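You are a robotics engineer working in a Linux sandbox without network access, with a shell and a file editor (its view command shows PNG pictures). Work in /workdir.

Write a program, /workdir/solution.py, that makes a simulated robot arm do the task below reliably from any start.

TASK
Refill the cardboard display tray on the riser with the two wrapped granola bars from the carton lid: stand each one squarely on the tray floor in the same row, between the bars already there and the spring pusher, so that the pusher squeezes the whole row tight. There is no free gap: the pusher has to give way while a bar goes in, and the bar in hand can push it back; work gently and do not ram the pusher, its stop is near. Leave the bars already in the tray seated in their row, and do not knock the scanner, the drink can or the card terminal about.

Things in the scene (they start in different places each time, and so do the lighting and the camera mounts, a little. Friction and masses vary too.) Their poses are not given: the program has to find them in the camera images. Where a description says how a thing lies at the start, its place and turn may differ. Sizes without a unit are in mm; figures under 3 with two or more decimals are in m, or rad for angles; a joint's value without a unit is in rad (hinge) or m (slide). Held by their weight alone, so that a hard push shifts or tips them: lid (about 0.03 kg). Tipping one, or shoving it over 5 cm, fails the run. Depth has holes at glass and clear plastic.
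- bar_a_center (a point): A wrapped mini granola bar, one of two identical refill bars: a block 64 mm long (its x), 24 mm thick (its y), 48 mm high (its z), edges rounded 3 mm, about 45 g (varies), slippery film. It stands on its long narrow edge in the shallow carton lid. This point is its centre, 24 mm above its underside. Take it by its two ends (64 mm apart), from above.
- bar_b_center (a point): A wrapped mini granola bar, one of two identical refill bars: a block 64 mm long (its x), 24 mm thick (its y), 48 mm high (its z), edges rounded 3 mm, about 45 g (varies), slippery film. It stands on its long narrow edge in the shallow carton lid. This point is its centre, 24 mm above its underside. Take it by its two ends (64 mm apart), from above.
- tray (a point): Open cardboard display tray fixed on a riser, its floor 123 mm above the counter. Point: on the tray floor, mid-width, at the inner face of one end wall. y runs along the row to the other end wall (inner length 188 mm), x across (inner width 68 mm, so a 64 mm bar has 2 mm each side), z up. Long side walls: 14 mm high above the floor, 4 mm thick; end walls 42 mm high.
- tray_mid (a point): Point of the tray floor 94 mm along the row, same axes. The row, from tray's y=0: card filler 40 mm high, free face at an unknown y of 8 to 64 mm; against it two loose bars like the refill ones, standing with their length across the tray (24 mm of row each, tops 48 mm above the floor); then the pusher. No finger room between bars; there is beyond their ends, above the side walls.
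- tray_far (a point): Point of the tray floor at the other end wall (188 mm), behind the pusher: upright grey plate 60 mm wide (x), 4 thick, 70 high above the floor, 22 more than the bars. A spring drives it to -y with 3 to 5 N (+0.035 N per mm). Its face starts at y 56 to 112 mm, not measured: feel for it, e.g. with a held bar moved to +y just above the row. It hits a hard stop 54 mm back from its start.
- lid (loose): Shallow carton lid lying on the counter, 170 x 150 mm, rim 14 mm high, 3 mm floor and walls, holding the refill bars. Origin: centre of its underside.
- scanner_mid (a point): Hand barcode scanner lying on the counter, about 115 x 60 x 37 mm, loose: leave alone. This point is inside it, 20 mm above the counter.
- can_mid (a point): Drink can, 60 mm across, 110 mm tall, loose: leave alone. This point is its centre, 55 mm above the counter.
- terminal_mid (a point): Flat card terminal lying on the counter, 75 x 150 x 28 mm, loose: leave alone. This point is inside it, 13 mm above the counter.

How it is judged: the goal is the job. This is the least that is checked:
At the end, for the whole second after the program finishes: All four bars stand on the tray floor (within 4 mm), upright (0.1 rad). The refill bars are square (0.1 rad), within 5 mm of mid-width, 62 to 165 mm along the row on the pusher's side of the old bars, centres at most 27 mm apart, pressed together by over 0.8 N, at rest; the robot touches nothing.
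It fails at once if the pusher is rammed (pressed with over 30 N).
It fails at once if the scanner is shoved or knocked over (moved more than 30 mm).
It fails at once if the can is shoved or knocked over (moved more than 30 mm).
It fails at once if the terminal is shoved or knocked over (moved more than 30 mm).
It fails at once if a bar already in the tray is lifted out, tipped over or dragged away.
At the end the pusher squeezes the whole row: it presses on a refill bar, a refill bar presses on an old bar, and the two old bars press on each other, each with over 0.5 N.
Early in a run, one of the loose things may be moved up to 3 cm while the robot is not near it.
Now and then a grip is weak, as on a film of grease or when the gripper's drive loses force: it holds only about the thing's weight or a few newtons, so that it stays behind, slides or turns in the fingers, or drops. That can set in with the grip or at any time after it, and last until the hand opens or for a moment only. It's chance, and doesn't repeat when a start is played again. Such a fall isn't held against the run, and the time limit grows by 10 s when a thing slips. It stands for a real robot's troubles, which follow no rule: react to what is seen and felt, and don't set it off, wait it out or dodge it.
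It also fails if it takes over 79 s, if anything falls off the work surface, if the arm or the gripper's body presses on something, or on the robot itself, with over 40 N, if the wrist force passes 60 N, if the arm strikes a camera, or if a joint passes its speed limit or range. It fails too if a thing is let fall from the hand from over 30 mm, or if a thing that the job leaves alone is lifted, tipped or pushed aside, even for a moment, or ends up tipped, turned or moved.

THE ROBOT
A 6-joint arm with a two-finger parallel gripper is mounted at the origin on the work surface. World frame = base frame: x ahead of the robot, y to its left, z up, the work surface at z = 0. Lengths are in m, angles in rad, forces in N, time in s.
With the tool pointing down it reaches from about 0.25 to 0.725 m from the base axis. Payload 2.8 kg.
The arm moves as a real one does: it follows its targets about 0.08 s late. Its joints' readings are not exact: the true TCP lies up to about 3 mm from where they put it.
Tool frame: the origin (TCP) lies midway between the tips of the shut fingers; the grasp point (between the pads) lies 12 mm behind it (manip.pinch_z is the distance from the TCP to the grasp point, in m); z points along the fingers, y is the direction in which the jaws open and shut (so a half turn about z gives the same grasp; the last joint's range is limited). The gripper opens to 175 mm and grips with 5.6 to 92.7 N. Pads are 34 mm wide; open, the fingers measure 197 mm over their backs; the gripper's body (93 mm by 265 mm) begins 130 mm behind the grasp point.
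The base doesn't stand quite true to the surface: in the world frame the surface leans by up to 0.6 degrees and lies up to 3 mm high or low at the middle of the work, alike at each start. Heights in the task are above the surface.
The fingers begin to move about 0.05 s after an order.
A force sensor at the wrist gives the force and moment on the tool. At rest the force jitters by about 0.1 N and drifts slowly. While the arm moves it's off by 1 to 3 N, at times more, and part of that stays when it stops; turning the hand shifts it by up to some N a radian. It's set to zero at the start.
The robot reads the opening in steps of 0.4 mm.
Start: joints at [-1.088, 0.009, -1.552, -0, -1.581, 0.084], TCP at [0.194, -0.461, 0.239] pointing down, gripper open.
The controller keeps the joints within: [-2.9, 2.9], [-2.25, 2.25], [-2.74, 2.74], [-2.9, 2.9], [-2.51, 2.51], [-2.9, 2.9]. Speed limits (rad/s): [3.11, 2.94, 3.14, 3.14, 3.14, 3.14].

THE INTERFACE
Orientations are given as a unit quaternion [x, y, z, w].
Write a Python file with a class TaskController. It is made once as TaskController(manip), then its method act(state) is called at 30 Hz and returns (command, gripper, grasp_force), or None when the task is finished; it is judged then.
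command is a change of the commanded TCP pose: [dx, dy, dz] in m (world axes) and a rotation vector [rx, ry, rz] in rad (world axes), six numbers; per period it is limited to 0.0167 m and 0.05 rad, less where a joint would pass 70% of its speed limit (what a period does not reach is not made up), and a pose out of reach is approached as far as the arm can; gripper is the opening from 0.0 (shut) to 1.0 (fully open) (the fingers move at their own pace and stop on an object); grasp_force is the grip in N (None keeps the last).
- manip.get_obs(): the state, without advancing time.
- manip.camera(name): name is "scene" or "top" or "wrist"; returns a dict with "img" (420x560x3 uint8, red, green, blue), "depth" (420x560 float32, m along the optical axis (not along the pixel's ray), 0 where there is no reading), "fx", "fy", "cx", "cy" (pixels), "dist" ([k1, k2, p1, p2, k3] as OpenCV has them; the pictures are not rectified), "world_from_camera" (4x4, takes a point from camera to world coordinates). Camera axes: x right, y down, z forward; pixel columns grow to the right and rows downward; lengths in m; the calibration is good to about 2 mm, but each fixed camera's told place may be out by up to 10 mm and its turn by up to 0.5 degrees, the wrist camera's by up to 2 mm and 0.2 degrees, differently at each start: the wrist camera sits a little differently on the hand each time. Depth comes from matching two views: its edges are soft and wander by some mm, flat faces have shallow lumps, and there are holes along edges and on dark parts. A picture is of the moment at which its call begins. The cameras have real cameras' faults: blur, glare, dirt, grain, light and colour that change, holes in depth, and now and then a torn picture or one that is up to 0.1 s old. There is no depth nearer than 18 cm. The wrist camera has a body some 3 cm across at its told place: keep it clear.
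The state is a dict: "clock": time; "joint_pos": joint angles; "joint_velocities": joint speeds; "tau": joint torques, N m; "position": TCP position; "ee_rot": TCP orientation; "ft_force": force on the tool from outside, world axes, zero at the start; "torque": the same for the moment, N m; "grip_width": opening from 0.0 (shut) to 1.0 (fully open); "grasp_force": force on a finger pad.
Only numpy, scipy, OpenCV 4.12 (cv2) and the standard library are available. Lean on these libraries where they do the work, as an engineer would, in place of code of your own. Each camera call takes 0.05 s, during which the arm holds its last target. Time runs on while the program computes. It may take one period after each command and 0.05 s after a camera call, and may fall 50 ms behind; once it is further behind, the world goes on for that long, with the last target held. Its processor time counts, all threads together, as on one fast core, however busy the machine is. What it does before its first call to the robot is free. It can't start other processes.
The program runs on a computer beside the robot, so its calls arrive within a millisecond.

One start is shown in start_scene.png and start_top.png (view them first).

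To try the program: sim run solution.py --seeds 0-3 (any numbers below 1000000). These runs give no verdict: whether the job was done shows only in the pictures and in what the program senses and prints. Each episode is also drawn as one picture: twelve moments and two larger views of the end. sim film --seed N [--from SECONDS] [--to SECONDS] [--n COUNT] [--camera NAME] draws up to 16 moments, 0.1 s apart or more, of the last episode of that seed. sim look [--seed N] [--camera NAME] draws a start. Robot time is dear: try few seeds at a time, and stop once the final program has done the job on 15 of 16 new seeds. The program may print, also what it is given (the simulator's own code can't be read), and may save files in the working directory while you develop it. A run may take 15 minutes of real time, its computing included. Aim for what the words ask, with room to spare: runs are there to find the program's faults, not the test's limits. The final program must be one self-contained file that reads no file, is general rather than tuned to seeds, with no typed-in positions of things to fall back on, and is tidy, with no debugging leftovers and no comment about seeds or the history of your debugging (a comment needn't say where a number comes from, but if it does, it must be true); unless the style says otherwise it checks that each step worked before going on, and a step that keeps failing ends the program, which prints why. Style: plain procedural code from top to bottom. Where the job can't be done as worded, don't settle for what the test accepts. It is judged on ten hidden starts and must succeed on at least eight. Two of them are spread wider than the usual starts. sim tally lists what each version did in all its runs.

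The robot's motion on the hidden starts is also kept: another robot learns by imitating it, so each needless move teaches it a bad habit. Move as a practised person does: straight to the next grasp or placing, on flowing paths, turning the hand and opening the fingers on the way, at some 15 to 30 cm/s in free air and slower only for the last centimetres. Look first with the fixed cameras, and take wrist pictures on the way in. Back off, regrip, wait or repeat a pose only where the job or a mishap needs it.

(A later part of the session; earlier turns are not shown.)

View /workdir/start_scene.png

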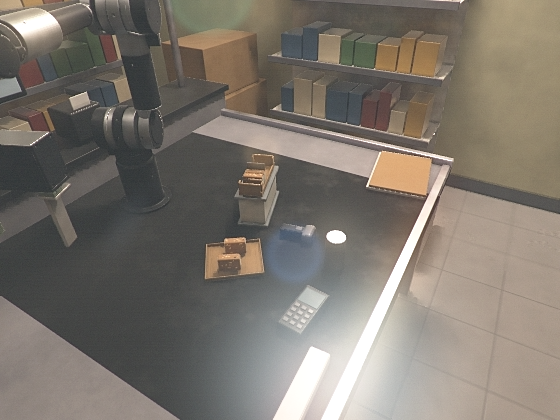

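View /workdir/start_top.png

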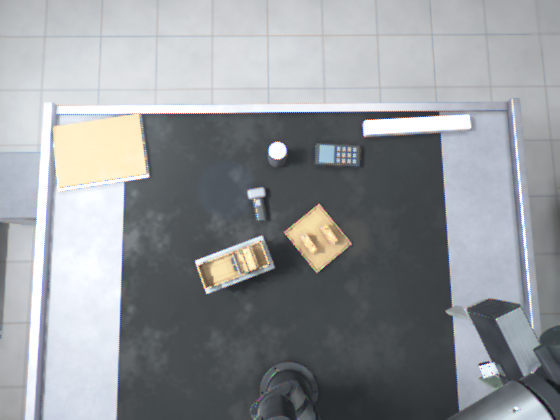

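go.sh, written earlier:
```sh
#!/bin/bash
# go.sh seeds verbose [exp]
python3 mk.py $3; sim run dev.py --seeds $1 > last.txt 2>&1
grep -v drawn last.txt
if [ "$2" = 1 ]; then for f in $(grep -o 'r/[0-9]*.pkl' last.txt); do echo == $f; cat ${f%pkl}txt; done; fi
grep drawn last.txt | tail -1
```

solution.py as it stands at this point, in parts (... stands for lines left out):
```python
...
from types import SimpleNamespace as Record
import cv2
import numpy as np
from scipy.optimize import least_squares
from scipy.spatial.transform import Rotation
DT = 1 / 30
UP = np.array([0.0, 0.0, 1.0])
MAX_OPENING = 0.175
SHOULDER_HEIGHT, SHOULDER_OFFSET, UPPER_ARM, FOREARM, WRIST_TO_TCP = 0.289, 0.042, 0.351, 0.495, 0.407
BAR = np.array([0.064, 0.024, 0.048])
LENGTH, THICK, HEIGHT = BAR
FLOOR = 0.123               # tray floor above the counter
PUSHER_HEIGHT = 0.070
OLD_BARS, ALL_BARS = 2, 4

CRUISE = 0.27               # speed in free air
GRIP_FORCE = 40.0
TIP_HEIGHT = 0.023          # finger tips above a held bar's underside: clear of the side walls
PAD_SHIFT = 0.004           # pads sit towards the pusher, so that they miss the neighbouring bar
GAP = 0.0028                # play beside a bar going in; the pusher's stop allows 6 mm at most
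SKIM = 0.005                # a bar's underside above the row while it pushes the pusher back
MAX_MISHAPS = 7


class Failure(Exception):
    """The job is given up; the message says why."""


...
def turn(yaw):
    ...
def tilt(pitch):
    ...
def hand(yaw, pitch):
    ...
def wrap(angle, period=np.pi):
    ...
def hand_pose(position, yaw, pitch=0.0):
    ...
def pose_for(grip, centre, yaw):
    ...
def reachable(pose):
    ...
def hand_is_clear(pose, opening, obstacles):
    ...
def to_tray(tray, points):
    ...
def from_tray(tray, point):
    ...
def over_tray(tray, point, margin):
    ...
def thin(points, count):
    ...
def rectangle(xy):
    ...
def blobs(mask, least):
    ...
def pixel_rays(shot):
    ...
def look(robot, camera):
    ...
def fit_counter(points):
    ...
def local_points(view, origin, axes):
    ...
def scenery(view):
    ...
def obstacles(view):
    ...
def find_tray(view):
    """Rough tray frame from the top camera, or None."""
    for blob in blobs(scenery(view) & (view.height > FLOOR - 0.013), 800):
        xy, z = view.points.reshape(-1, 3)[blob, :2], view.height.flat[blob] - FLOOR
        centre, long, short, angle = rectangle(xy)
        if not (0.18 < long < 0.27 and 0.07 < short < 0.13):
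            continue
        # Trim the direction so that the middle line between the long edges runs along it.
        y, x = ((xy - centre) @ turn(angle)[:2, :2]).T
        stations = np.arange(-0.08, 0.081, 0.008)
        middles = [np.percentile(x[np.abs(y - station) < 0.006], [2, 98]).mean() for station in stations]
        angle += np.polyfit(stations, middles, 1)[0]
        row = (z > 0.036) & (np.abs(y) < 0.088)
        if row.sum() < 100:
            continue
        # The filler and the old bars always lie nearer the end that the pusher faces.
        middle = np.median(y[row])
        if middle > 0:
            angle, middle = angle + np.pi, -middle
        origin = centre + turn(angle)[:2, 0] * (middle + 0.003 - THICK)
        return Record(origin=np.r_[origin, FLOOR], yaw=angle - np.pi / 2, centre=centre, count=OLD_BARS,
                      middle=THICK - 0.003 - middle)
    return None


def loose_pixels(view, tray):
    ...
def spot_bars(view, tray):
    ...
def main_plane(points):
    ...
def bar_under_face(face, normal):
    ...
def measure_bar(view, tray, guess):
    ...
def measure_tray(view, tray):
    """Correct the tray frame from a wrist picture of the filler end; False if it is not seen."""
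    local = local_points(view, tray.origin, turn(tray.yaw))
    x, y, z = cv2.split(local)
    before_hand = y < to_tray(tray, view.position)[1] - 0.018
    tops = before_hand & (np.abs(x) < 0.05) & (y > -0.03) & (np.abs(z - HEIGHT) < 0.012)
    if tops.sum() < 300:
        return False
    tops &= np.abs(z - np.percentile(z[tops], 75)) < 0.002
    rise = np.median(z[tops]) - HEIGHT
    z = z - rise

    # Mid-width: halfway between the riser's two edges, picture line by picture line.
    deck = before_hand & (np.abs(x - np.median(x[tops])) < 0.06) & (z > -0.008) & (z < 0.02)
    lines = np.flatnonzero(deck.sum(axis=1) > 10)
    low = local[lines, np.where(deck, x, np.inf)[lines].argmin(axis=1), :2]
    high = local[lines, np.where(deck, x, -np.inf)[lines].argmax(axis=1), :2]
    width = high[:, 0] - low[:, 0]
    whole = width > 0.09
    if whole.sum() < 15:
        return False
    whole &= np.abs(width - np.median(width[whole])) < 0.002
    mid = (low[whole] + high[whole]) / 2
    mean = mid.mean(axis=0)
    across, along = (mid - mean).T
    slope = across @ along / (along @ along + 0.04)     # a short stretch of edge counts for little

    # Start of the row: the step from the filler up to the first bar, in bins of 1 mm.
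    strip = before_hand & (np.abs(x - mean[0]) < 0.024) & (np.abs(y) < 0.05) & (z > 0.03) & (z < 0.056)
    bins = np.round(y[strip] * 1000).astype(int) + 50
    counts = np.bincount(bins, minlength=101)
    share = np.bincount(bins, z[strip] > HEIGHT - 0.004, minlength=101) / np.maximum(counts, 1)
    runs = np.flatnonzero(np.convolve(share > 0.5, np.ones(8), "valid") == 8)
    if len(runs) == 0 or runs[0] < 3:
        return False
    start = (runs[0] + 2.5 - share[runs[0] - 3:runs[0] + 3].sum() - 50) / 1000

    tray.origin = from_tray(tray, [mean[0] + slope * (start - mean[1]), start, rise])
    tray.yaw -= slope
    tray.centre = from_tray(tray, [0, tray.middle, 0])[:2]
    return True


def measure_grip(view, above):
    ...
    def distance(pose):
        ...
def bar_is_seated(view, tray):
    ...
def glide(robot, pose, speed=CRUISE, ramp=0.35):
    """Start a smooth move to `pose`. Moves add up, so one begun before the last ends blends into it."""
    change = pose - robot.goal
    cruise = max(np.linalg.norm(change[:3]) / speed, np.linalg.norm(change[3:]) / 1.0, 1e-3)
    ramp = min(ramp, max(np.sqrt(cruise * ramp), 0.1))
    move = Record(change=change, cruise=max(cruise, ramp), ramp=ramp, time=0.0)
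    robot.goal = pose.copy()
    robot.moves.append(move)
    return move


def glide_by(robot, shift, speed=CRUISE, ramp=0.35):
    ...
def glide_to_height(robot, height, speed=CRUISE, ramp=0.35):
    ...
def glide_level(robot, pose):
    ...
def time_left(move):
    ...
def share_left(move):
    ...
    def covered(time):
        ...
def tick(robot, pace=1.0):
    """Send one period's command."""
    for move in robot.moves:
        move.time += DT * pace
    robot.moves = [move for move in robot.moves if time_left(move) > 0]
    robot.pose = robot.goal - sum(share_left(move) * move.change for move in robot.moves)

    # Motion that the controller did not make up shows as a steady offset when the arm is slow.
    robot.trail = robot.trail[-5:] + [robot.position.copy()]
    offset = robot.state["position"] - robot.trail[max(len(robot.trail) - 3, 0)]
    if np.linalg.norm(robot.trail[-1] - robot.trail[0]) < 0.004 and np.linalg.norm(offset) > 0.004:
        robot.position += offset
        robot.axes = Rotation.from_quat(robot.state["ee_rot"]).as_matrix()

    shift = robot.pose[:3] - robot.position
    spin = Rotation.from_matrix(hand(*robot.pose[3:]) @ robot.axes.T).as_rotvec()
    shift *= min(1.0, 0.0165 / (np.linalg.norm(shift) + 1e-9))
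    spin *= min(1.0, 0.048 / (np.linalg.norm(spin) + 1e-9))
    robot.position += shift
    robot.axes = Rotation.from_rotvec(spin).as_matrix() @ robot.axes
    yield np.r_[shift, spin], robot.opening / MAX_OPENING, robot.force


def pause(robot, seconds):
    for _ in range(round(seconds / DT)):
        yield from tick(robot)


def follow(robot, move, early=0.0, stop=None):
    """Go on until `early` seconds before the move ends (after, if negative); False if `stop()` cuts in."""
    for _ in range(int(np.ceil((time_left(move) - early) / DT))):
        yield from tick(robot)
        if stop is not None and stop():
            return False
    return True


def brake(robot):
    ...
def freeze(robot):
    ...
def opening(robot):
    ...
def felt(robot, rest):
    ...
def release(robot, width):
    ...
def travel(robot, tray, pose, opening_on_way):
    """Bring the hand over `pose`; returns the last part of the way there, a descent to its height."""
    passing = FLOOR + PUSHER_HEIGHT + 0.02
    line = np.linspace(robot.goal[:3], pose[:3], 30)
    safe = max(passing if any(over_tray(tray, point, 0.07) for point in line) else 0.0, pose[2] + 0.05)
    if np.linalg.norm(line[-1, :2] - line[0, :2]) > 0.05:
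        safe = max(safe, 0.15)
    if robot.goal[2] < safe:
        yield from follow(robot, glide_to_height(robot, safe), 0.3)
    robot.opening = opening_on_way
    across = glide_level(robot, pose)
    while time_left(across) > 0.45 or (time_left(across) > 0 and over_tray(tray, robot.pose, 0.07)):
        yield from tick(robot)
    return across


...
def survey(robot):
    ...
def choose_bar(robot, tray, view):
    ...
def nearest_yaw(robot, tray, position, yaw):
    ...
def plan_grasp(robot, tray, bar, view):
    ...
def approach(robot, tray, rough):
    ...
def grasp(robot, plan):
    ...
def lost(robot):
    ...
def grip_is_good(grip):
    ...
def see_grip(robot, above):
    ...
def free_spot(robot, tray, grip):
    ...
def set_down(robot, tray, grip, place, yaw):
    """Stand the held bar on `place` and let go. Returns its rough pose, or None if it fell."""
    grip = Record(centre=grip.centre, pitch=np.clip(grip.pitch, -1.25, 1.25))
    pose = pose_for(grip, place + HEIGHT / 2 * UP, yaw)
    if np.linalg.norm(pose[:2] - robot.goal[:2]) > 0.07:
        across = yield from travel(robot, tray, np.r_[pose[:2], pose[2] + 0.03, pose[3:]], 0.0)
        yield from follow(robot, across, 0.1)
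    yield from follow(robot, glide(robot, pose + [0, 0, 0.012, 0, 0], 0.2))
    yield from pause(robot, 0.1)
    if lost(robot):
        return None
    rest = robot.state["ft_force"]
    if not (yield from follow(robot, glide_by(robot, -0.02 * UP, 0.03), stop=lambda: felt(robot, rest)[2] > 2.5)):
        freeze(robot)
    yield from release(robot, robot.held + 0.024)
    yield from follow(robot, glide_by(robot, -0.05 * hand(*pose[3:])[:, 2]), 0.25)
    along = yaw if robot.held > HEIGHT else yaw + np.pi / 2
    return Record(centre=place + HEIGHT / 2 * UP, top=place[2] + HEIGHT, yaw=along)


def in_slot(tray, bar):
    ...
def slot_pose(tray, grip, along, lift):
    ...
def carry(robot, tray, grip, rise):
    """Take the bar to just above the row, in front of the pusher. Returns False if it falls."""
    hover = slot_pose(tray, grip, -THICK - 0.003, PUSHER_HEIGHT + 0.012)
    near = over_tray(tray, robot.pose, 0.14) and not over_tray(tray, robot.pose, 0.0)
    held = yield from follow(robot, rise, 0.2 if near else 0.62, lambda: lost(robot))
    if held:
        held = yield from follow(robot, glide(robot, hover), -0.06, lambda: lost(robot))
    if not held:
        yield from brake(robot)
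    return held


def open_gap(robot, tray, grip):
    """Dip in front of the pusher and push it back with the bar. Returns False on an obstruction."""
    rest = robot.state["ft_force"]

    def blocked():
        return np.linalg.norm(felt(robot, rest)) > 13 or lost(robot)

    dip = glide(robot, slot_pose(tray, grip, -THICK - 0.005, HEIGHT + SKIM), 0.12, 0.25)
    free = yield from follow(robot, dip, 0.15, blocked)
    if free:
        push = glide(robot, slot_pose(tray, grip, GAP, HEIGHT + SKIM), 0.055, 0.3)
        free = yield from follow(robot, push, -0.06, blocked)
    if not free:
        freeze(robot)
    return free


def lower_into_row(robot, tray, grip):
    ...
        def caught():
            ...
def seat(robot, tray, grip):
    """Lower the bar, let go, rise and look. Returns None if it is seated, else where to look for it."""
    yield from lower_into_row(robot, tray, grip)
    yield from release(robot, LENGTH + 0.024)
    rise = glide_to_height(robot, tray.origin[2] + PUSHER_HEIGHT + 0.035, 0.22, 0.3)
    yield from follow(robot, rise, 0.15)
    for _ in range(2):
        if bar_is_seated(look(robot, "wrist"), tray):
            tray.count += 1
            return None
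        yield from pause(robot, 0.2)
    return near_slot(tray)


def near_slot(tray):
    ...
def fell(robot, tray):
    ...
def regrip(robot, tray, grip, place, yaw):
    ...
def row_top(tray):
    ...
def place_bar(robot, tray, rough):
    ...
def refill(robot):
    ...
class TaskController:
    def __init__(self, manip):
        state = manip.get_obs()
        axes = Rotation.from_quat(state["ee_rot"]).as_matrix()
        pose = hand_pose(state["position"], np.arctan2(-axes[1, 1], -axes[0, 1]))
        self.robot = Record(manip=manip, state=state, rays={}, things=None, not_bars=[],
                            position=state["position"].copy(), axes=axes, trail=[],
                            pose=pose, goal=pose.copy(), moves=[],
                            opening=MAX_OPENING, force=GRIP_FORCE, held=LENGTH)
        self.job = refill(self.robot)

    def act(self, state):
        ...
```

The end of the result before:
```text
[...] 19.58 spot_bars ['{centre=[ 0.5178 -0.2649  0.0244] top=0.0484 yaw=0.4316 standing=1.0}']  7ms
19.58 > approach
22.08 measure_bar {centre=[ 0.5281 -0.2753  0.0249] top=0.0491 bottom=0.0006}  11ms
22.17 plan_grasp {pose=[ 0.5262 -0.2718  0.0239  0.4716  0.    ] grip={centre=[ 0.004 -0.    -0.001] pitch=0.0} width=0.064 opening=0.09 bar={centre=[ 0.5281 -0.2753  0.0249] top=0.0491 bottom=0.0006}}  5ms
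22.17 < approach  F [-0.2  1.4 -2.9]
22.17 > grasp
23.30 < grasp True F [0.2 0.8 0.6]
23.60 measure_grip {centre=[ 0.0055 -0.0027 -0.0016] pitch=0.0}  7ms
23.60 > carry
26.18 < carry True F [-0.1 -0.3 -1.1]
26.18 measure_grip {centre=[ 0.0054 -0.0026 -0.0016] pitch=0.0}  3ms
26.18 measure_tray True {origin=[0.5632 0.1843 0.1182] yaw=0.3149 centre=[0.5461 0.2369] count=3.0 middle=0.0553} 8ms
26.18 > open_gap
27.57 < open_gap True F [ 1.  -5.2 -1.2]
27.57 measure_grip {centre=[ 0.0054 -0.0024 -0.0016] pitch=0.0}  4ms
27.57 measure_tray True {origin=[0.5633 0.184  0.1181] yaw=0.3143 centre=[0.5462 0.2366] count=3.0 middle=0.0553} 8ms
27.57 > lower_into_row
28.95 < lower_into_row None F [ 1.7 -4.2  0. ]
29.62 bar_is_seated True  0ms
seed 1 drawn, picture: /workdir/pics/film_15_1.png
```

```bash
cd /workdir; cat > lg.py <<'E'
import pickle,sys,numpy as np
np.set_printoptions(precision=1,suppress=True,linewidth=200,floatmode='fixed')
L=pickle.load(open(sys.argv[1],'rb'));a,b=map(float,sys.argv[2:4]);k=int(sys.argv[4]) if len(sys.argv)>4 else 1
for st,p,ph in L['log'][::k]:
    if a<=st['clock']<=b: print('%.2f'%st['clock'],ph,p[:3]*1000,'%.2f %.2f'%tuple(p[3:]),(st['position']-p[:3])*1000,st['ft_force'],'%.1f %.1f'%(st['grip_width']*175,st['grasp_force']))
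E
python3 lg.py r/21823789.pkl 6.2 11.2 2;python3 lg.py r/21823789.pkl 16.2 19.2 2; sim film --seed 1 --from 6.2 --to 11.2 --n 12 --camera wrist
```

View /workdir/pics/film_15_1.png

```text
6.22 carry [534.7 232.5 228.0] 0.29 -0.00 [ 1.0 -1.6  1.5] [-0.4  2.0 -0.1] 63.9 40.0
6.28 open_gap [534.7 232.5 227.9] 0.29 -0.00 [ 0.7 -1.2  1.2] [-0.1 -0.4 -1.1] 63.9 40.0
6.40 open_gap [535.3 231.9 226.8] 0.29 -0.00 [-0.0 -0.8  2.4] [-0.4  0.1 -0.6] 63.9 40.0
6.47 open_gap [537.0 230.2 223.1] 0.29 -0.00 [-1.7  0.9  6.1] [-0.4  0.2 -0.2] 63.9 40.0
6.53 open_gap [539.7 227.5 217.1] 0.29 -0.00 [-4.3  3.5 11.3] [-1.2  0.6  1.3] 63.9 40.0
6.60 open_gap [542.8 224.5 210.4] 0.30 -0.00 [-4.9  5.6 14.2] [-0.6  1.0  0.5] 63.9 40.0
6.67 open_gap [545.9 221.4 203.7] 0.30 -0.00 [-5.0  5.8 13.7] [-0.7 -0.2  0.7] 63.9 40.0
6.73 open_gap [543.9 223.5 210.1] 0.30 0.00 [-0.0  0.0 -0.0] [-4.0  0.9 42.7] 63.9 40.0
6.85 open_gap [544.0 223.2 210.1] 0.30 0.00 [ 3.0 -3.5 -3.9] [-0.4 -1.9 16.1] 63.9 40.0
6.92 open_gap [544.4 221.9 210.4] 0.30 0.00 [ 2.0 -1.4 -3.7] [-0.1  1.5 -0.2] 63.9 40.0
6.98 open_gap [545.1 219.6 210.9] 0.30 0.00 [ 0.6  2.0 -4.3] [ 0.9 -0.7  6.1] 63.9 40.0
7.05 open_gap [546.1 216.4 211.6] 0.30 0.00 [-1.8  5.7 -4.6] [ 1.6  0.3 -2.2] 63.9 40.0
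7.12 open_gap [547.3 212.9 212.4] 0.30 0.00 [-5.6  8.9 -3.9] [-1.7  1.9 -0.2] 63.9 40.0
7.18 open_gap [548.3 209.6 213.1] 0.30 0.00 [-6.4 10.0 -2.6] [-1.1  1.0 -1.1] 63.9 40.0
7.25 open_gap [549.1 207.2 213.7] 0.30 0.00 [-5.8  9.1 -1.3] [-0.2 -0.1 -0.6] 63.9 40.0
7.32 open_gap [549.5 205.9 214.0] 0.30 0.00 [-5.0  7.3 -0.2] [-0.4 -0.9 -0.2] 63.9 40.0
7.38 open_gap [549.7 205.4 214.1] 0.30 0.00 [-4.2  5.4  0.7] [-0.3 -0.8 -0.1] 63.9 40.0
7.45 open_gap [549.7 205.4 214.1] 0.30 0.00 [-3.8  4.3  1.2] [-0.8  0.4  0.0] 63.9 40.0
7.52 set_down [549.8 205.7 213.3] 0.30 0.00 [-2.4  1.7  2.4] [-2.9  2.2  0.8] 63.9 40.0
7.58 set_down [550.5 207.1 209.5] 0.30 0.00 [ 2.6 -6.0  5.6] [ 0.7 -1.8  0.5] 63.9 40.0
7.65 set_down [551.4 209.2 204.1] 0.31 0.00 [  5.0 -10.1   8.4] [ 0.4 -1.7  1.1] 63.9 40.0
7.72 set_down [552.0 210.4 200.8] 0.31 0.00 [ 5.0 -8.3  7.1] [0.4 0.0 0.9] 63.9 40.0
7.78 set_down [552.1 210.6 200.4] 0.31 0.00 [ 4.7 -5.8  1.7] [-0.1 -0.3 -0.5] 63.9 40.0
7.85 set_down [552.1 210.6 200.4] 0.31 0.00 [ 4.0 -4.5 -2.1] [-0.6  1.1 -1.9] 63.9 40.0
7.92 set_down [552.1 210.6 200.4] 0.31 0.00 [ 3.4 -3.6 -3.0] [ 1.9 -2.7 -0.1] 63.9 40.0
7.98 set_down [552.1 210.6 200.2] 0.31 0.00 [-0.9  2.7 -1.2] [ 0.3  0.3 -1.3] 63.9 40.0
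8.05 set_down [552.1 210.6 199.6] 0.31 0.00 [-5.6  8.2  3.8] [-1.6 -1.0 -0.4] 63.9 40.0
8.12 set_down [546.4 219.0 204.7] 0.31 0.00 [ 0.9 -2.2 -0.3] [-2.1  2.5  0.6] 63.9 40.0
8.18 set_down [546.4 219.0 204.7] 0.31 0.00 [  5.1 -10.0  -2.0] [ 1.3 -2.5 -0.3] 69.3 0.0
8.25 set_down [546.4 219.0 205.4] 0.31 0.00 [  6.7 -12.1  -4.4] [-0.0  0.1 -0.7] 82.0 0.0
8.32 set_down [546.4 219.0 209.9] 0.31 0.00 [  6.9 -12.1  -9.1] [ 0.4  0.3 -1.1] 86.7 0.0
8.38 set_down [546.4 219.0 219.4] 0.31 0.00 [  2.6  -7.1 -15.7] [ 2.0 -4.6 -2.1] 87.8 0.0
8.45 set_down [546.4 219.0 232.1] 0.31 0.00 [ -5.3   5.6 -18.6] [-1.6  4.0 -2.3] 87.8 0.0
8.52 approach [546.4 219.0 244.6] 0.31 0.00 [ -6.7  10.1 -17.2] [-1.7  1.7 -0.1] 88.1 0.0
8.58 approach [546.4 219.0 256.1] 0.31 0.00 [ -6.0  10.7 -14.6] [ 0.3  1.6 -0.6] 88.1 0.0
8.65 approach [546.4 219.0 267.6] 0.31 0.00 [ -5.6  10.9 -12.5] [-0.5  0.2  0.7] 88.1 0.0
8.72 approach [546.4 219.0 281.3] 0.31 0.00 [ -5.5  10.9 -13.9] [-0.2 -0.0 -0.7] 88.1 0.0
8.78 approach [546.4 219.0 297.5] 0.31 0.00 [ -5.9  10.7 -17.9] [ 0.9 -0.0 -1.8] 88.1 0.0
8.85 approach [546.5 218.9 313.1] 0.31 0.00 [ -6.3  10.7 -19.1] [ 0.2 -1.2 -0.8] 88.1 0.0
8.92 approach [548.6 216.3 325.0] 0.31 0.00 [ -8.3  13.4 -14.8] [-2.0  0.5 -0.3] 88.8 0.0
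8.98 approach [552.9 211.0 331.8] 0.31 0.00 [-11.7  18.6  -6.6] [-1.2  0.7  1.6] 100.0 0.0
9.05 approach [555.6 207.7 334.0] 0.31 0.00 [-11.4  19.4   2.0] [0.3 1.0 1.9] 113.8 0.0
9.12 approach [555.9 207.4 334.2] 0.31 0.00 [-7.5 15.3  6.9] [ 0.3 -0.6  2.7] 118.4 0.0
9.18 approach [555.9 207.4 333.7] 0.31 0.00 [-5.4 12.0  7.3] [ 1.2 -0.7  1.0] 119.5 0.0
9.25 approach [555.9 207.4 330.8] 0.31 0.00 [-5.3 10.9  9.4] [-0.0  2.3  1.2] 119.9 0.0
9.32 approach [555.9 207.4 324.0] 0.31 0.00 [-3.2  4.6 11.8] [-4.1  5.6  4.1] 119.9 0.0
9.38 approach [555.9 207.4 314.0] 0.31 0.00 [  5.4 -12.2   8.2] [ 1.0 -4.3  0.2] 119.9 0.0
9.45 approach [555.9 207.4 302.9] 0.31 0.00 [  8.8 -20.9   4.8] [ 0.6 -2.0 -0.9] 119.9 0.0
9.57 grasp [556.0 207.1 292.4] 0.31 0.00 [  7.9 -21.9  -1.3] [-0.8  0.7  1.1] 119.9 0.0
9.63 grasp [556.7 205.4 281.2] 0.31 0.00 [  8.6 -19.7   3.3] [-0.4 -0.2  1.7] 114.5 0.0
9.70 grasp [557.9 202.4 268.6] 0.30 0.00 [  7.6 -16.7   6.1] [0.4 0.4 1.7] 100.4 0.0
9.77 grasp [559.0 199.5 255.6] 0.30 0.00 [  6.8 -14.8   7.3] [-0.3  0.8  1.8] 92.4 0.0
9.83 grasp [559.6 198.0 243.5] 0.30 0.00 [  7.1 -15.9   6.6] [ 0.5 -0.3  0.8] 90.6 0.0
9.90 grasp [559.7 197.8 232.6] 0.30 0.00 [  7.7 -18.4   4.5] [-0.1 -0.8 -0.6] 90.3 0.0
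9.97 grasp [559.7 197.8 221.9] 0.30 0.00 [  8.0 -19.9   3.2] [-0.5 -0.4 -1.6] 89.9 0.0
10.03 grasp [559.7 197.8 211.5] 0.30 0.00 [  8.1 -20.1   2.8] [ 0.5 -0.3 -0.3] 89.9 0.0
10.10 grasp [559.7 197.8 202.3] 0.30 0.00 [  8.2 -20.0   1.7] [ 1.5  0.0 -0.2] 89.9 0.0
10.17 grasp [559.7 197.8 195.6] 0.30 0.00 [  8.3 -20.0  -0.9] [-0.2  0.5  0.6] 89.9 0.0
10.23 grasp [559.7 197.8 191.5] 0.30 0.00 [  8.4 -20.0  -4.6] [ 0.2 -0.2  0.2] 89.9 0.0
10.30 grasp [559.7 197.8 189.8] 0.30 0.00 [  8.6 -20.1  -8.2] [ 1.1 -0.7 -0.8] 89.9 0.0
10.37 grasp [559.7 197.8 189.6] 0.30 0.00 [  8.9 -20.2 -10.8] [ 0.1 -0.2 -0.4] 89.9 0.0
10.43 grasp [559.7 197.8 189.6] 0.30 0.00 [  9.3 -20.2 -11.8] [0.5 0.2 0.2] 89.2 0.0
10.50 grasp [559.7 197.8 189.6] 0.30 0.00 [  6.6 -15.3  -9.9] [ 2.9 -6.2 -4.1] 78.0 0.0
10.57 grasp [559.7 197.8 189.6] 0.30 0.00 [-0.5  2.5 -0.3] [ 0.1  0.5 -4.1] 65.7 12.0
10.63 grasp [559.7 197.8 189.6] 0.30 0.00 [-7.5 18.0 11.1] [-3.3  4.1  2.3] 65.4 40.0
10.75 carry [559.2 198.7 190.2] 0.30 -0.00 [-3.5  9.8  9.4] [ 0.9 -0.3 -0.4] 65.4 40.0
10.82 carry [556.6 203.6 194.2] 0.30 -0.00 [ 1.9 -5.0 -2.1] [-2.5  3.0  2.3] 65.4 40.0
10.88 carry [553.1 210.3 202.2] 0.31 -0.00 [  8.1 -21.0 -17.1] [-0.8 -0.7 33.2] 65.4 40.0
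10.95 carry [551.2 214.0 211.6] 0.31 -0.00 [  8.8 -23.3 -25.5] [ 1.7 -0.5 -0.4] 65.4 40.0
11.02 carry [551.0 214.4 217.9] 0.31 -0.00 [  4.9 -19.0 -26.0] [-1.4  0.2 -2.5] 65.4 40.0
11.08 carry [551.0 214.4 219.5] 0.31 -0.00 [  3.6 -14.6 -18.0] [-2.4  0.8  2.1] 65.4 40.0
11.20 carry [550.6 215.5 219.5] 0.31 0.00 [  5.1 -13.2  -8.5] [0.1 0.4 1.5] 65.4 40.0
16.27 open_gap [549.1 219.5 222.4] 0.31 -0.00 [-0.6  1.3  2.1] [-0.1  0.5 -0.6] 63.9 40.0
16.33 open_gap [549.2 219.1 218.0] 0.31 -0.00 [-1.2  1.4  5.9] [0.5 0.2 0.6] 63.9 40.0
16.40 open_gap [549.4 218.6 210.9] 0.31 -0.00 [-2.5  1.5 10.5] [-0.7  0.0  1.2] 63.9 40.0
16.47 open_gap [549.6 218.0 203.4] 0.31 -0.00 [-2.4  2.2 12.5] [-0.1  0.3 -0.5] 63.9 40.0
16.53 open_gap [549.7 217.5 197.8] 0.31 -0.00 [-2.6  2.6 10.3] [-0.7  0.7 -1.0] 63.9 40.0
16.60 open_gap [549.7 217.5 195.4] 0.31 -0.00 [-2.9  2.0  5.5] [-0.2  0.2 -2.1] 63.9 40.0
16.67 open_gap [549.5 218.4 195.1] 0.31 -0.00 [-2.6  0.5  1.4] [-0.2 -0.6 -1.7] 63.9 40.0
16.73 open_gap [548.8 220.4 195.1] 0.31 -0.00 [-1.6 -1.6  0.2] [-0.4  0.5 -1.1] 63.9 40.0
16.80 open_gap [547.8 223.4 195.1] 0.31 -0.00 [-0.2 -4.5  0.2] [ 0.3 -0.8 -0.4] 63.9 40.0
16.87 open_gap [546.7 226.9 195.1] 0.31 -0.00 [ 0.4 -6.8  0.2] [ 0.5 -0.7 -0.7] 63.9 40.0
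16.93 open_gap [545.5 230.4 195.1] 0.31 -0.00 [ 0.6 -7.5  0.2] [ 1.3 -3.5 -0.4] 63.9 40.0
17.00 open_gap [544.4 233.9 195.1] 0.31 -0.00 [ 0.7 -7.2  0.2] [ 0.5 -4.5  0.1] 63.9 40.0
17.07 open_gap [543.3 237.4 195.1] 0.31 -0.00 [ 0.7 -6.5  0.2] [-0.1 -4.3 -0.5] 63.9 40.0
17.13 open_gap [542.1 240.9 195.1] 0.31 -0.00 [ 0.8 -5.9  0.1] [ 0.3 -3.8 -0.2] 63.9 40.0
17.20 open_gap [541.1 244.0 195.1] 0.31 -0.00 [ 0.7 -5.2  0.1] [ 0.5 -4.0 -1.0] 63.9 40.0
17.27 open_gap [540.4 246.3 195.1] 0.31 -0.00 [ 0.4 -3.7  0.0] [ 0.5 -5.2 -0.7] 63.9 40.0
17.33 open_gap [540.0 247.3 195.1] 0.31 -0.00 [-0.2 -1.7 -0.0] [ 0.4 -4.8 -1.2] 63.9 40.0
17.40 open_gap [539.9 247.6 195.1] 0.31 -0.00 [-0.7  0.2 -0.0] [ 0.5 -4.4 -0.8] 63.9 40.0
17.47 open_gap [539.9 247.6 195.1] 0.31 -0.00 [-0.9  1.0 -0.0] [ 0.6 -4.0 -0.5] 63.9 40.0
17.53 lower_into_row [539.9 247.6 195.1] 0.31 0.00 [-0.9  1.0 -0.0] [ 0.7 -4.1 -0.6] 63.9 40.0
17.65 lower_into_row [540.0 247.5 195.1] 0.32 0.00 [-1.0  1.1 -0.0] [ 0.7 -4.2 -0.6] 63.9 40.0
17.72 lower_into_row [540.0 247.4 194.9] 0.32 0.00 [-1.0  1.2  0.1] [ 0.7 -4.1 -0.6] 63.9 40.0
17.78 lower_into_row [540.0 247.4 193.7] 0.32 0.00 [-1.0  1.2  1.3] [ 0.9 -4.1 -0.5] 63.9 40.0
17.85 lower_into_row [540.0 247.4 191.0] 0.32 0.00 [-1.0  1.2  4.1] [ 1.0 -4.1 -0.4] 63.9 40.0
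17.92 lower_into_row [540.0 247.4 186.9] 0.32 0.00 [-0.7  1.3  7.7] [ 1.2 -3.9  1.3] 63.9 40.0
17.98 lower_into_row [540.0 247.4 182.3] 0.32 0.00 [-0.1  1.6  9.6] [ 1.3 -3.8  1.0] 63.9 40.0
18.05 lower_into_row [540.0 247.4 177.6] 0.32 0.00 [-0.3  1.5  9.3] [ 1.9 -3.1  0.7] 63.9 40.0
18.12 lower_into_row [540.0 247.4 172.9] 0.32 0.00 [-0.8  1.2  8.5] [ 2.0 -3.9  0.6] 63.9 40.0
18.18 lower_into_row [540.0 247.4 168.3] 0.32 0.00 [-1.2  1.0  7.8] [ 1.6 -3.6  0.6] 63.9 40.0
18.25 lower_into_row [540.0 247.4 163.6] 0.32 0.00 [-1.3  1.0  7.6] [ 1.7 -3.9  1.0] 63.9 40.0
18.32 lower_into_row [540.0 247.4 159.0] 0.32 0.00 [-1.3  1.0  7.5] [ 2.1 -3.5  0.0] 63.9 40.0
18.38 lower_into_row [540.0 247.4 154.7] 0.32 0.00 [-1.2  1.0  7.1] [ 1.6 -4.0  0.6] 63.9 40.0
18.45 lower_into_row [540.0 247.4 151.5] 0.32 0.00 [-1.3  1.0  5.7] [ 0.9 -3.6  0.4] 63.9 40.0
18.52 lower_into_row [540.0 247.2 149.0] 0.32 0.00 [-1.4  1.1  4.2] [ 1.1 -3.7  0.4] 63.9 40.0
18.58 lower_into_row [540.1 247.0 146.9] 0.32 0.00 [-1.6  1.3  3.3] [ 1.0 -3.8 -0.3] 63.9 40.0
18.65 lower_into_row [540.2 246.7 144.9] 0.32 0.00 [-1.6  1.6  3.1] [ 1.3 -3.6 -0.1] 63.9 40.0
18.72 lower_into_row [540.3 246.4 143.1] 0.32 0.00 [-1.4  1.6  3.1] [ 1.3 -4.2  0.4] 63.9 40.0
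18.78 lower_into_row [540.3 246.3 142.1] 0.32 0.00 [-1.2  1.3  2.3] [ 0.7 -3.2  0.4] 63.9 40.0
18.85 lower_into_row [540.3 246.3 141.9] 0.32 0.00 [-1.2  1.0  0.9] [ 1.7 -3.4  0.2] 63.9 40.0
18.92 lower_into_row [539.2 247.0 142.1] 0.32 0.00 [0.0 0.0 0.0] [-0.3 -3.0  7.2] 63.9 40.0
18.98 lower_into_row [539.2 247.0 142.1] 0.32 0.00 [-0.0  0.1 -0.1] [-0.5  1.0  1.1] 64.6 0.0
19.05 lower_into_row [539.2 247.0 142.2] 0.32 0.00 [-0.4 -0.2 -1.0] [ 0.1 -0.3 -0.6] 75.8 0.0
19.12 lower_into_row [539.2 247.0 144.0] 0.32 0.00 [-0.7 -0.3 -3.2] [-0.3 -0.2 -0.4] 84.9 0.0
19.18 lower_into_row [539.2 247.0 150.1] 0.32 0.00 [-0.7 -0.3 -9.3] [-0.1 -0.4 -0.0] 87.4 0.0
picture: /workdir/pics/part_0_1.png
```

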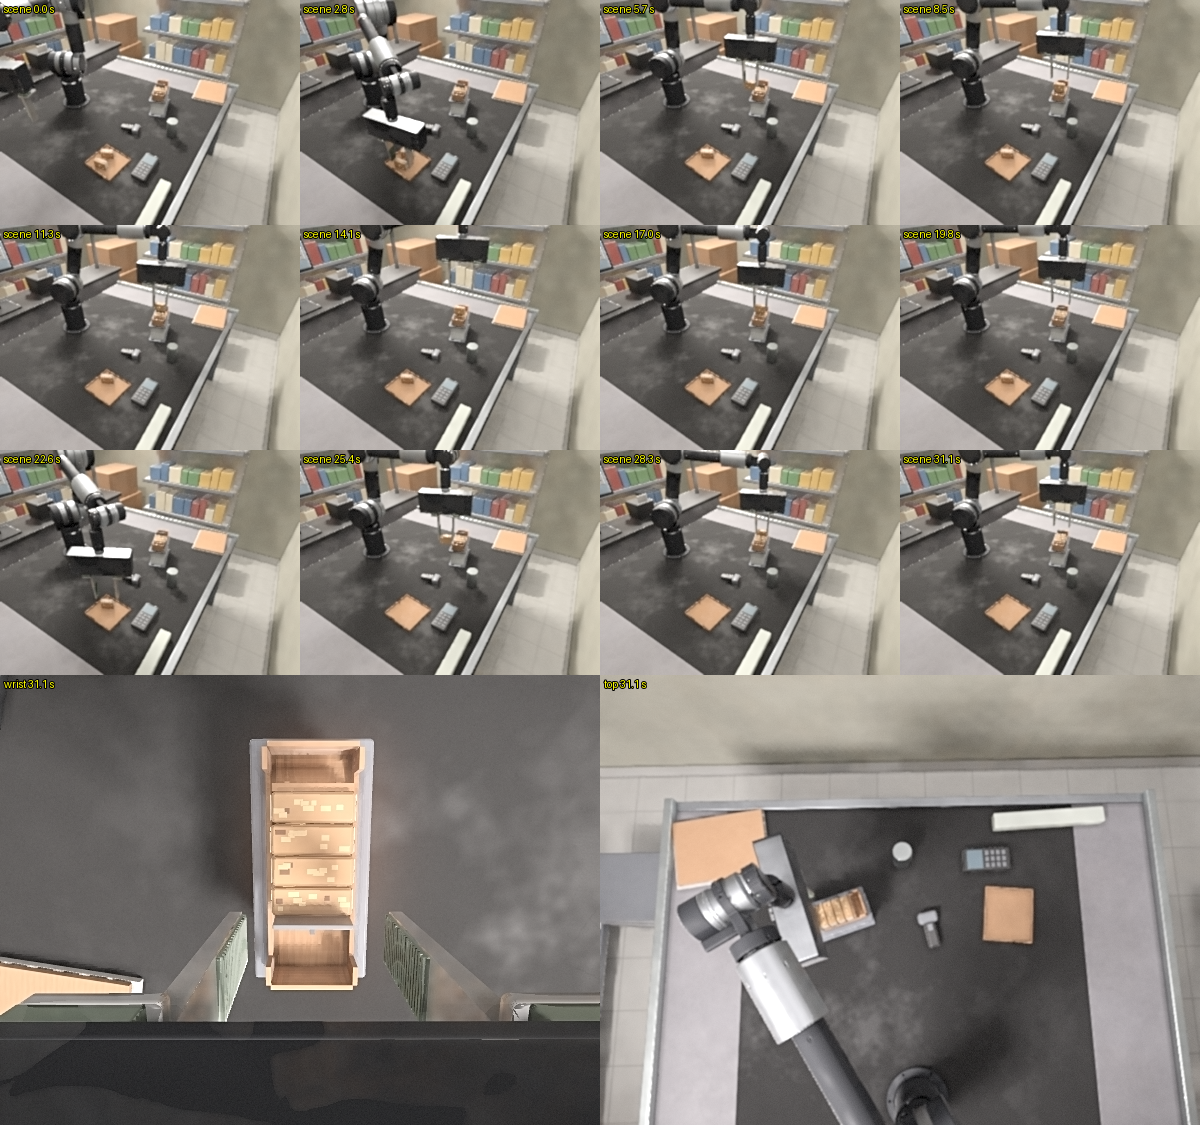

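```bash
cd /workdir; python3 - <<'E'
s=open('solution.py').read()
def rep(a,b):
    global s
    assert s.count(a)==1,(s.count(a),a)
    s=s.replace(a,b)
rep(s[s.index("    # Motion that the controller did not make up"):s.index("    spin = Rotation.from_matrix(hand(*robot.pose")],
'''    # The joints come to rest a millimetre or so off their targets; trim that out where it matters.
    if robot.fine:
        robot.trim[:2] = np.clip(robot.trim + 0.12 * (robot.pose[:3] - robot.state["position"]), -0.002, 0.002)[:2]
    else:
        robot.trim *= 0.9

    shift = robot.pose[:3] + robot.trim - robot.position
''')
rep('''def follow(robot''','''def settle(robot):
    """Come to rest in free air, and make up any motion that the controller left out on the way."""
    while robot.moves:
        yield from tick(robot)
    yield from pause(robot, 0.2)
    axes = Rotation.from_quat(robot.state["ee_rot"]).as_matrix()
    if np.linalg.norm(robot.state["position"] - robot.position) > 0.004 or np.abs(axes - robot.axes).max() > 0.02:
        robot.position, robot.axes = robot.state["position"].copy(), axes
        yield from pause(robot, 0.4)


def follow(robot''')
rep("axes=axes, trail=[],","axes=axes, trim=np.zeros(3), fine=False,")
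rep('''    yield from follow(robot, glide(robot, pose + [0, 0, 0.012, 0, 0], 0.2))
    yield from pause(robot, 0.1)
''','''    glide(robot, pose + [0, 0, 0.012, 0, 0], 0.2)
    yield from settle(robot)
''')
rep("np.linalg.norm(change[3:]) / 1.0, 1e-3)","abs(change[3]) / 1.0, abs(change[4]) / 0.7, 1e-3)")
rep('''    passing = FLOOR + PUSHER_HEIGHT + 0.02
''','''    passing = tray.origin[2] + PASSING
''')
rep("pose[2] + 0.05)","pose[2] + 0.02)")
rep("if robot.goal[2] < safe:","if robot.goal[2] < safe - 0.001:")
rep("MAX_MISHAPS = 7","PASSING = 0.105             # finger tips above the tray floor when passing over the pusher\nMAX_MISHAPS = 7")
rep('''tray.origin[2] + PUSHER_HEIGHT + 0.035, 0.22, 0.3)
    yield from follow(robot, rise, 0.15)''','''tray.origin[2] + PASSING, 0.22, 0.3)
    yield from follow(robot, rise, 0.2)''')
rep('''    yield from lower_into_row(robot, tray, grip)
    yield from release(robot, LENGTH + 0.024)
''','''    robot.fine = True
    yield from lower_into_row(robot, tray, grip)
    robot.fine = False
    yield from release(robot, LENGTH + 0.024)
''')
rep("hover = slot_pose(tray, grip, -THICK - 0.003, PUSHER_HEIGHT + 0.012)","hover = slot_pose(tray, grip, -THICK - (0.006 if tray.measured else 0.012), PUSHER_HEIGHT + 0.012)")
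rep("count=OLD_BARS,\n                      middle=THICK - 0.003 - middle)","count=OLD_BARS,\n                      middle=THICK - 0.003 - middle, measured=False)")
rep("    tray.yaw -= slope\n","    tray.yaw -= slope\n    tray.measured = True\n")
rep("to_tray(tray, view.position)[1] - 0.018","to_tray(tray, view.position)[1] - 0.014")
rep('np.ones(8), "valid") == 8','np.ones(6), "valid") == 6')
rep("along @ along + 0.04","along @ along + 0.015")
rep('''    dip = glide(robot, slot_pose(tray, grip, -THICK - 0.005, HEIGHT + SKIM), 0.12, 0.25)
    free = yield from follow(robot, dip, 0.15, blocked)
''','''    # Line up first, above the pusher's top, going back only if the bar is not clear of its face.
    along = min(to_tray(tray, robot.goal[:3])[1] - to_tray(tray, slot_pose(tray, grip, 0.0, 0.0)[:3])[1], -THICK - 0.005)
    front = slot_pose(tray, grip, along, HEIGHT + SKIM)
    line_up = glide_level(robot, front)
    if np.linalg.norm(line_up.change[:2]) > 0.003:
        yield from follow(robot, line_up, 0.18)
    free = yield from follow(robot, glide(robot, front, 0.12, 0.25), 0.2, blocked)
''')
open('solution.py','w').write(s)
E
cat > e_probe.py <<'E'
_low=lower_into_row
def lower_into_row(robot,tray,grip):
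    yield from follow(robot,glide(robot,slot_pose(tray,grip,GAP,HEIGHT+SKIM),.03))
    yield from follow(robot,glide(robot,slot_pose(tray,grip,GAP,.004),.05),-.3)
    robot.fine=False
    home=slot_pose(tray,grip,GAP,.004);zero=slot_pose(tray,grip,0,0);A=turn(tray.yaw)
    out=[]
    for d in [A[:,0],-A[:,0],-A[:,1]]+([A[:,1]] if tray.count==3 else []):
        rest=robot.state['ft_force'];_P('probe')
        yield from follow(robot,glide_by(robot,d*.008,.005,.1),stop=lambda:-felt(robot,rest)@d>3.5)
        out.append((((robot.state['position']-zero[:3])@A)*1000).round(1));freeze(robot)
        yield from follow(robot,glide(robot,home,.03),-.3)
    print('probe +x,-x,-y,+y',out)
    robot.fine=True
    yield from _low(robot,tray,grip)
E
./go.sh 1-4 0 e_probe.py; for f in $(grep -o 'r/[0-9]*.pkl' last.txt); do grep -E "_tray" ${f%pkl}txt|cut -c1-90; done
```

```text
seed 1: ran (33.27 s)
  peaks (forces smoothed over 0.04 s; joint_speed as a share of its limit): {'wrist_N': 8.93, 'joint_speed': 0.21}
  printed:
    probe +x,-x,-y,+y [array([0.8, 2.3, 3.6]), array([-3.1,  2.5,  4.6]), array([ 0.2, -0.5,  4.7])]
    probe +x,-x,-y,+y [array([1.1, 1.9, 3.6]), array([-2.9,  1.8,  4.8]), array([0.1, 0. , 4.7]), array([-0.2,  5.8,  4.4])]
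    Both bars are seated in the row.
    r/21911289.pkl
seed 2: ran (36.03 s)
  peaks (forces smoothed over 0.04 s; joint_speed as a share of its limit): {'wrist_N': 8.13, 'joint_speed': 0.38}
  printed:
    5.0 s: the bar stayed behind
    probe +x,-x,-y,+y [array([2.1, 2.4, 4. ]), array([-1.9,  2.7,  4.6]), array([ 0.4, -0.2,  4.5])]
    probe +x,-x,-y,+y [array([1.9, 2.3, 4. ]), array([-2.1,  2.7,  4.5]), array([ 0.6, -0.3,  4.4]), array([0.5, 5.3, 4.6])]
    Both bars are seated in the row.
    r/21917027.pkl
seed 3: ran (32.6 s)
  peaks (forces smoothed over 0.04 s; joint_speed as a share of its limit): {'wrist_N': 8.89, 'joint_speed': 0.3}
  printed:
    probe +x,-x,-y,+y [array([0.9, 3.1, 3.5]), array([-3.1,  2.6,  4.7]), array([ 0.1, -0.2,  3.7])]
    probe +x,-x,-y,+y [array([0.8, 3.5, 3.5]), array([-3.2,  1.4,  4.6]), array([0.2, 0.3, 5. ]), array([0.2, 6. , 4.2])]
    Both bars are seated in the row.
    r/21910262.pkl
seed 4: ran (31.1 s)
  peaks (forces smoothed over 0.04 s; joint_speed as a share of its limit): {'wrist_N': 8.88, 'joint_speed': 0.34}
  printed:
    probe +x,-x,-y,+y [array([1. , 2.9, 3.7]), array([-2.9,  2.5,  4.7]), array([ 0.1, -0.8,  4.6])]
    probe +x,-x,-y,+y [array([1.1, 2.3, 3.6]), array([-2.9,  2. ,  4.5]), array([ 0.9, -0.3,  4.6]), array([0.8, 5.5, 4.8])]
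    Both bars are seated in the row.
    r/21911298.pkl
4 run
seed 4 drawn, picture: /workdir/pics/film_19_4.png
0.00 find_tray {origin=[0.5479 0.1973 0.123 ] yaw=0.2871 centre=[0.5323 0.2503] count=2.0 
6.25 measure_tray True {origin=[0.5631 0.1844 0.1181] yaw=0.3053 centre=[0.5465 0.2371] co
7.70 measure_tray True {origin=[0.5633 0.1841 0.1182] yaw=0.3096 centre=[0.5464 0.2367] co
21.42 measure_tray True {origin=[0.5633 0.1841 0.1182] yaw=0.3151 centre=[0.5462 0.2367] c
22.73 measure_tray True {origin=[0.5634 0.1839 0.1181] yaw=0.3146 centre=[0.5463 0.2364] c
0.00 find_tray {origin=[0.4794 0.1614 0.123 ] yaw=-0.289 centre=[0.49   0.1968] count=2.0 
9.05 measure_tray True {origin=[0.47   0.1567 0.118 ] yaw=-0.2889 centre=[0.4805 0.1921] c
10.47 measure_tray True {origin=[0.4695 0.1566 0.118 ] yaw=-0.288 centre=[0.48  0.192] cou
24.05 measure_tray True {origin=[0.4698 0.1567 0.118 ] yaw=-0.2857 centre=[0.4802 0.1921] 
25.37 measure_tray True {origin=[0.4696 0.1565 0.1179] yaw=-0.2891 centre=[0.4802 0.1919] 
0.00 find_tray {origin=[0.571  0.2166 0.123 ] yaw=0.049 centre=[0.5683 0.2709] count=2.0 m
6.05 measure_tray True {origin=[0.5728 0.2187 0.1188] yaw=0.0542 centre=[0.5699 0.2731] co
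7.57 measure_tray True {origin=[0.5729 0.2184 0.1187] yaw=0.0551 centre=[0.5699 0.2727] co
20.35 measure_tray True {origin=[0.5731 0.2183 0.1187] yaw=0.058 centre=[0.5699 0.2726] co
21.67 measure_tray True {origin=[0.5729 0.2179 0.1186] yaw=0.0541 centre=[0.5699 0.2722] c
0.00 find_tray {origin=[0.4725 0.0857 0.123 ] yaw=-0.2988 centre=[0.4893 0.14  ] count=2.0
5.38 measure_tray True {origin=[0.4782 0.0789 0.1186] yaw=-0.2916 centre=[0.4945 0.1333] c
6.80 measure_tray True {origin=[0.4784 0.079  0.1183] yaw=-0.2938 centre=[0.4949 0.1334] c
19.18 measure_tray True {origin=[0.4783 0.0785 0.1185] yaw=-0.2932 centre=[0.4948 0.1329] 
20.50 measure_tray True {origin=[0.4781 0.0781 0.1183] yaw=-0.2923 centre=[0.4945 0.1326]
```

```bash
cd /workdir; cut -c1-200 r/21917027.txt | head -24; python3 lg.py r/21917027.pkl 2.9 5.2 2; grep -h measure_grip r/2191*.txt | cut -c1-70 | sort -k5 | awk 'NR%3==0'
```

```text
0.00 find_tray {origin=[0.4794 0.1614 0.123 ] yaw=-0.289 centre=[0.49   0.1968] count=2.0 middle=0.037 measured=0.0}  9ms
0.00 spot_bars ['{centre=[ 0.6167 -0.2668  0.0275] top=0.0515 yaw=0.7932 standing=1.0}', '{centre=[ 0.5825 -0.2057  0.029 ] top=0.053 yaw=0.21 standing=1.0}']  15ms
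0.00 > approach
2.32 measure_bar {centre=[ 0.5737 -0.1979  0.024 ] top=0.0484 bottom=-0.0004}  19ms
2.40 plan_grasp {pose=[ 0.5718 -0.1944  0.023   0.51    0.    ] grip={centre=[ 0.004  0.    -0.001] pitch=0.0} width=0.064 opening=0.09 bar={centre=[ 0.5737 -0.1979  0.024 ] top=0.0484 bottom=-0.0004}
2.40 < approach  F [-1.7  0.4 -2.7]
2.40 > grasp
4.00 < grasp True F [-0.  -0.1  0.4]
4.30 measure_grip {centre=[ 0.0038 -0.0011  0.0124] pitch=0.0}  7ms
4.95 > approach
5.42 measure_bar {centre=[ 0.5726 -0.1969  0.024 ] top=0.0482 bottom=-0.0003}  15ms
5.50 plan_grasp {pose=[ 0.5707 -0.1934  0.023   0.5136  0.    ] grip={centre=[ 0.004 -0.    -0.001] pitch=0.0} width=0.064 opening=0.09 bar={centre=[ 0.5726 -0.1969  0.024 ] top=0.0482 bottom=-0.0003}
5.50 < approach  F [-0.2 -0.3 -0.3]
5.50 > grasp
6.63 < grasp True F [-0.2 -0.5  0.1]
6.93 measure_grip {centre=[ 0.0033 -0.001  -0.0011] pitch=0.0}  7ms
6.93 > carry
9.05 < carry True F [-0.1 -1.  -0.3]
9.05 measure_grip {centre=[ 0.0034 -0.001  -0.0012] pitch=0.0}  7ms
9.05 measure_tray True {origin=[0.47   0.1567 0.118 ] yaw=-0.2889 centre=[0.4805 0.1921] count=2.0 middle=0.037 measured=1.0} 7ms
9.05 > open_gap
10.47 < open_gap True F [-0.6 -4.7 -1. ]
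10.47 measure_grip {centre=[ 0.0032 -0.0011 -0.0011] pitch=0.0}  7ms
10.47 measure_tray True {origin=[0.4695 0.1566 0.118 ] yaw=-0.288 centre=[0.48  0.192] count=2.0 middle=0.037 measured=1.0} 4ms
2.90 grasp [ 572.1 -194.8   98.6] 0.50 0.00 [ 0.8 -3.0  2.9] [-1.1  1.2 -1.1] 89.9 0.0
2.97 grasp [ 571.8 -194.4   96.3] 0.51 0.00 [-0.4 -1.8  2.1] [-0.1 -0.3 -0.0] 89.9 0.0
3.03 grasp [ 571.8 -194.4   92.2] 0.51 0.00 [-1.0 -1.0  3.9] [-0.0 -0.2  0.4] 89.9 0.0
3.10 grasp [ 571.8 -194.4   85.5] 0.51 0.00 [-0.5 -0.8  8.6] [0.1 0.0 0.3] 89.9 0.0
3.17 grasp [ 571.8 -194.4   76.5] 0.51 0.00 [ 0.7 -1.0 14.8] [ 0.5 -0.1  1.8] 89.9 0.0
3.23 grasp [ 571.8 -194.4   66.0] 0.51 0.00 [ 1.5 -1.1 19.0] [ 0.6 -1.7  1.4] 89.9 0.0
3.30 grasp [ 571.8 -194.4   55.4] 0.51 0.00 [ 1.3 -1.0 19.8] [ 0.5 -1.4  1.3] 89.9 0.0
3.37 grasp [ 571.8 -194.4   44.9] 0.51 0.00 [ 0.5 -0.7 18.5] [-0.3 -0.9  0.4] 89.9 0.0
3.43 grasp [ 571.8 -194.4   35.8] 0.51 0.00 [-0.1 -0.4 15.9] [-0.4  0.7 -0.1] 89.9 0.0
3.50 grasp [ 571.8 -194.4   29.0] 0.51 0.00 [-0.5 -0.2 12.0] [-0.1 -0.0 -0.4] 89.9 0.0
3.57 grasp [ 571.8 -194.4   25.0] 0.51 0.00 [-0.8 -0.1  7.5] [ 0.1  0.7 -0.8] 89.9 0.0
3.63 grasp [ 571.8 -194.4   23.3] 0.51 0.00 [-0.9 -0.1  3.2] [-0.1 -0.5 -1.0] 89.9 0.0
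3.70 grasp [ 571.8 -194.4   23.0] 0.51 0.00 [-0.7 -0.1  0.6] [ 0.0 -0.5 -0.8] 89.9 0.0
3.77 grasp [ 571.8 -194.4   23.0] 0.51 0.00 [-0.3 -0.2  0.1] [-0.4  0.1  0.1] 89.2 0.0
3.83 grasp [ 571.8 -194.4   23.0] 0.51 0.00 [-0.2 -0.3  0.0] [-0.1 -0.1  0.5] 78.0 0.0
3.90 grasp [ 571.8 -194.4   23.0] 0.51 0.00 [-0.1 -0.3  0.1] [ 0.9  0.6 -0.5] 63.9 7.8
3.97 grasp [ 571.8 -194.4   23.0] 0.51 0.00 [-0.1 -0.3  0.1] [-0.1 -0.2  0.3] 63.9 40.0
4.03 grasp [ 571.8 -194.4   23.6] 0.51 0.00 [-0.1 -0.3 -0.5] [-0.1 -0.1  0.3] 63.9 40.0
4.10 grasp [ 571.8 -194.4   27.0] 0.51 0.00 [-0.1 -0.3 -4.0] [-0.1 -0.2  0.7] 63.9 9.6
4.17 grasp [ 571.8 -194.4   35.4] 0.51 0.00 [ -0.1  -0.3 -12.0] [ 0.2 -0.2 -1.2] 63.9 2.6
4.23 grasp [ 571.8 -194.4   48.8] 0.51 0.00 [ -1.6   0.1 -22.0] [-0.3  0.3 -3.1] 63.9 2.4
4.30 grasp [ 571.8 -194.4   64.5] 0.51 0.00 [ -2.4   0.3 -27.7] [ 0.5  0.6 -3.1] 63.9 2.4
4.42 grasp [ 571.8 -194.4   75.7] 0.51 0.00 [  1.1  -0.7 -16.5] [ 0.1 -1.0 -0.6] 35.8 0.0
4.48 grasp [ 571.8 -194.4   81.5] 0.51 0.00 [  0.2  -0.4 -12.3] [-1.5  0.8  0.8] 9.8 0.0
4.55 grasp [ 571.8 -194.4   82.4] 0.51 0.00 [ 0.6 -0.5 -3.7] [-0.3  0.4  1.7] 2.5 0.0
4.62 grasp [ 571.8 -194.4   82.4] 0.51 0.00 [ 1.6 -0.8  1.5] [ 0.6 -0.7  2.9] 1.8 0.0
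4.68 grasp [ 571.8 -194.4   82.4] 0.51 0.00 [ 1.3 -0.7  2.0] [-0.4 -0.2 -0.9] 12.6 0.0
4.75 grasp [ 571.8 -194.4   82.4] 0.51 0.00 [ 1.1 -0.7  2.0] [ 0.1 -0.1 -0.2] 28.2 0.0
4.82 grasp [ 571.8 -194.4   82.4] 0.51 0.00 [ 1.0 -0.7  2.1] [ 0.4 -0.1  0.1] 44.8 0.0
4.88 grasp [ 571.8 -194.4   82.4] 0.51 0.00 [ 1.0 -0.6  2.1] [ 0.4 -0.2  0.1] 61.4 0.0
4.95 approach [ 571.8 -194.4   82.5] 0.51 0.00 [ 1.0 -0.6  1.9] [ 0.2 -0.1 -0.2] 78.4 0.0
5.02 approach [ 571.8 -194.4   84.6] 0.51 0.00 [ 0.9 -0.6 -0.2] [ 0.3 -0.1 -0.3] 87.0 0.0
5.08 approach [ 571.8 -194.4   91.5] 0.51 0.00 [ 0.3 -0.4 -7.0] [ 1.1 -0.4 -0.7] 89.2 0.0
5.15 approach [ 571.8 -194.4  103.0] 0.51 0.00 [ -1.8   0.1 -17.5] [-0.6 -0.7 -3.0] 89.9 0.0
21.57 measure_grip {centre=[ 0.0024 -0.0009 -0.0008] pitch=0.0}  3ms
6.93 measure_grip {centre=[ 0.0033 -0.001  -0.0011] pitch=0.0}  7ms
4.30 measure_grip {centre=[ 0.0038 -0.0011  0.0124] pitch=0.0}  7ms
6.80 measure_grip {centre=[ 0.0046 -0.0011 -0.    ] pitch=0.0}  7ms
7.57 measure_grip {centre=[ 0.0038 -0.0011 -0.0006] pitch=0.0}  8ms
25.37 measure_grip {centre=[ 0.0025 -0.0011 -0.0009] pitch=0.0}  7ms
22.73 measure_grip {centre=[ 0.0039 -0.0024 -0.0007] pitch=0.0}  3ms
21.42 measure_grip {centre=[ 0.0041 -0.0027 -0.0007] pitch=0.0}  8ms
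```

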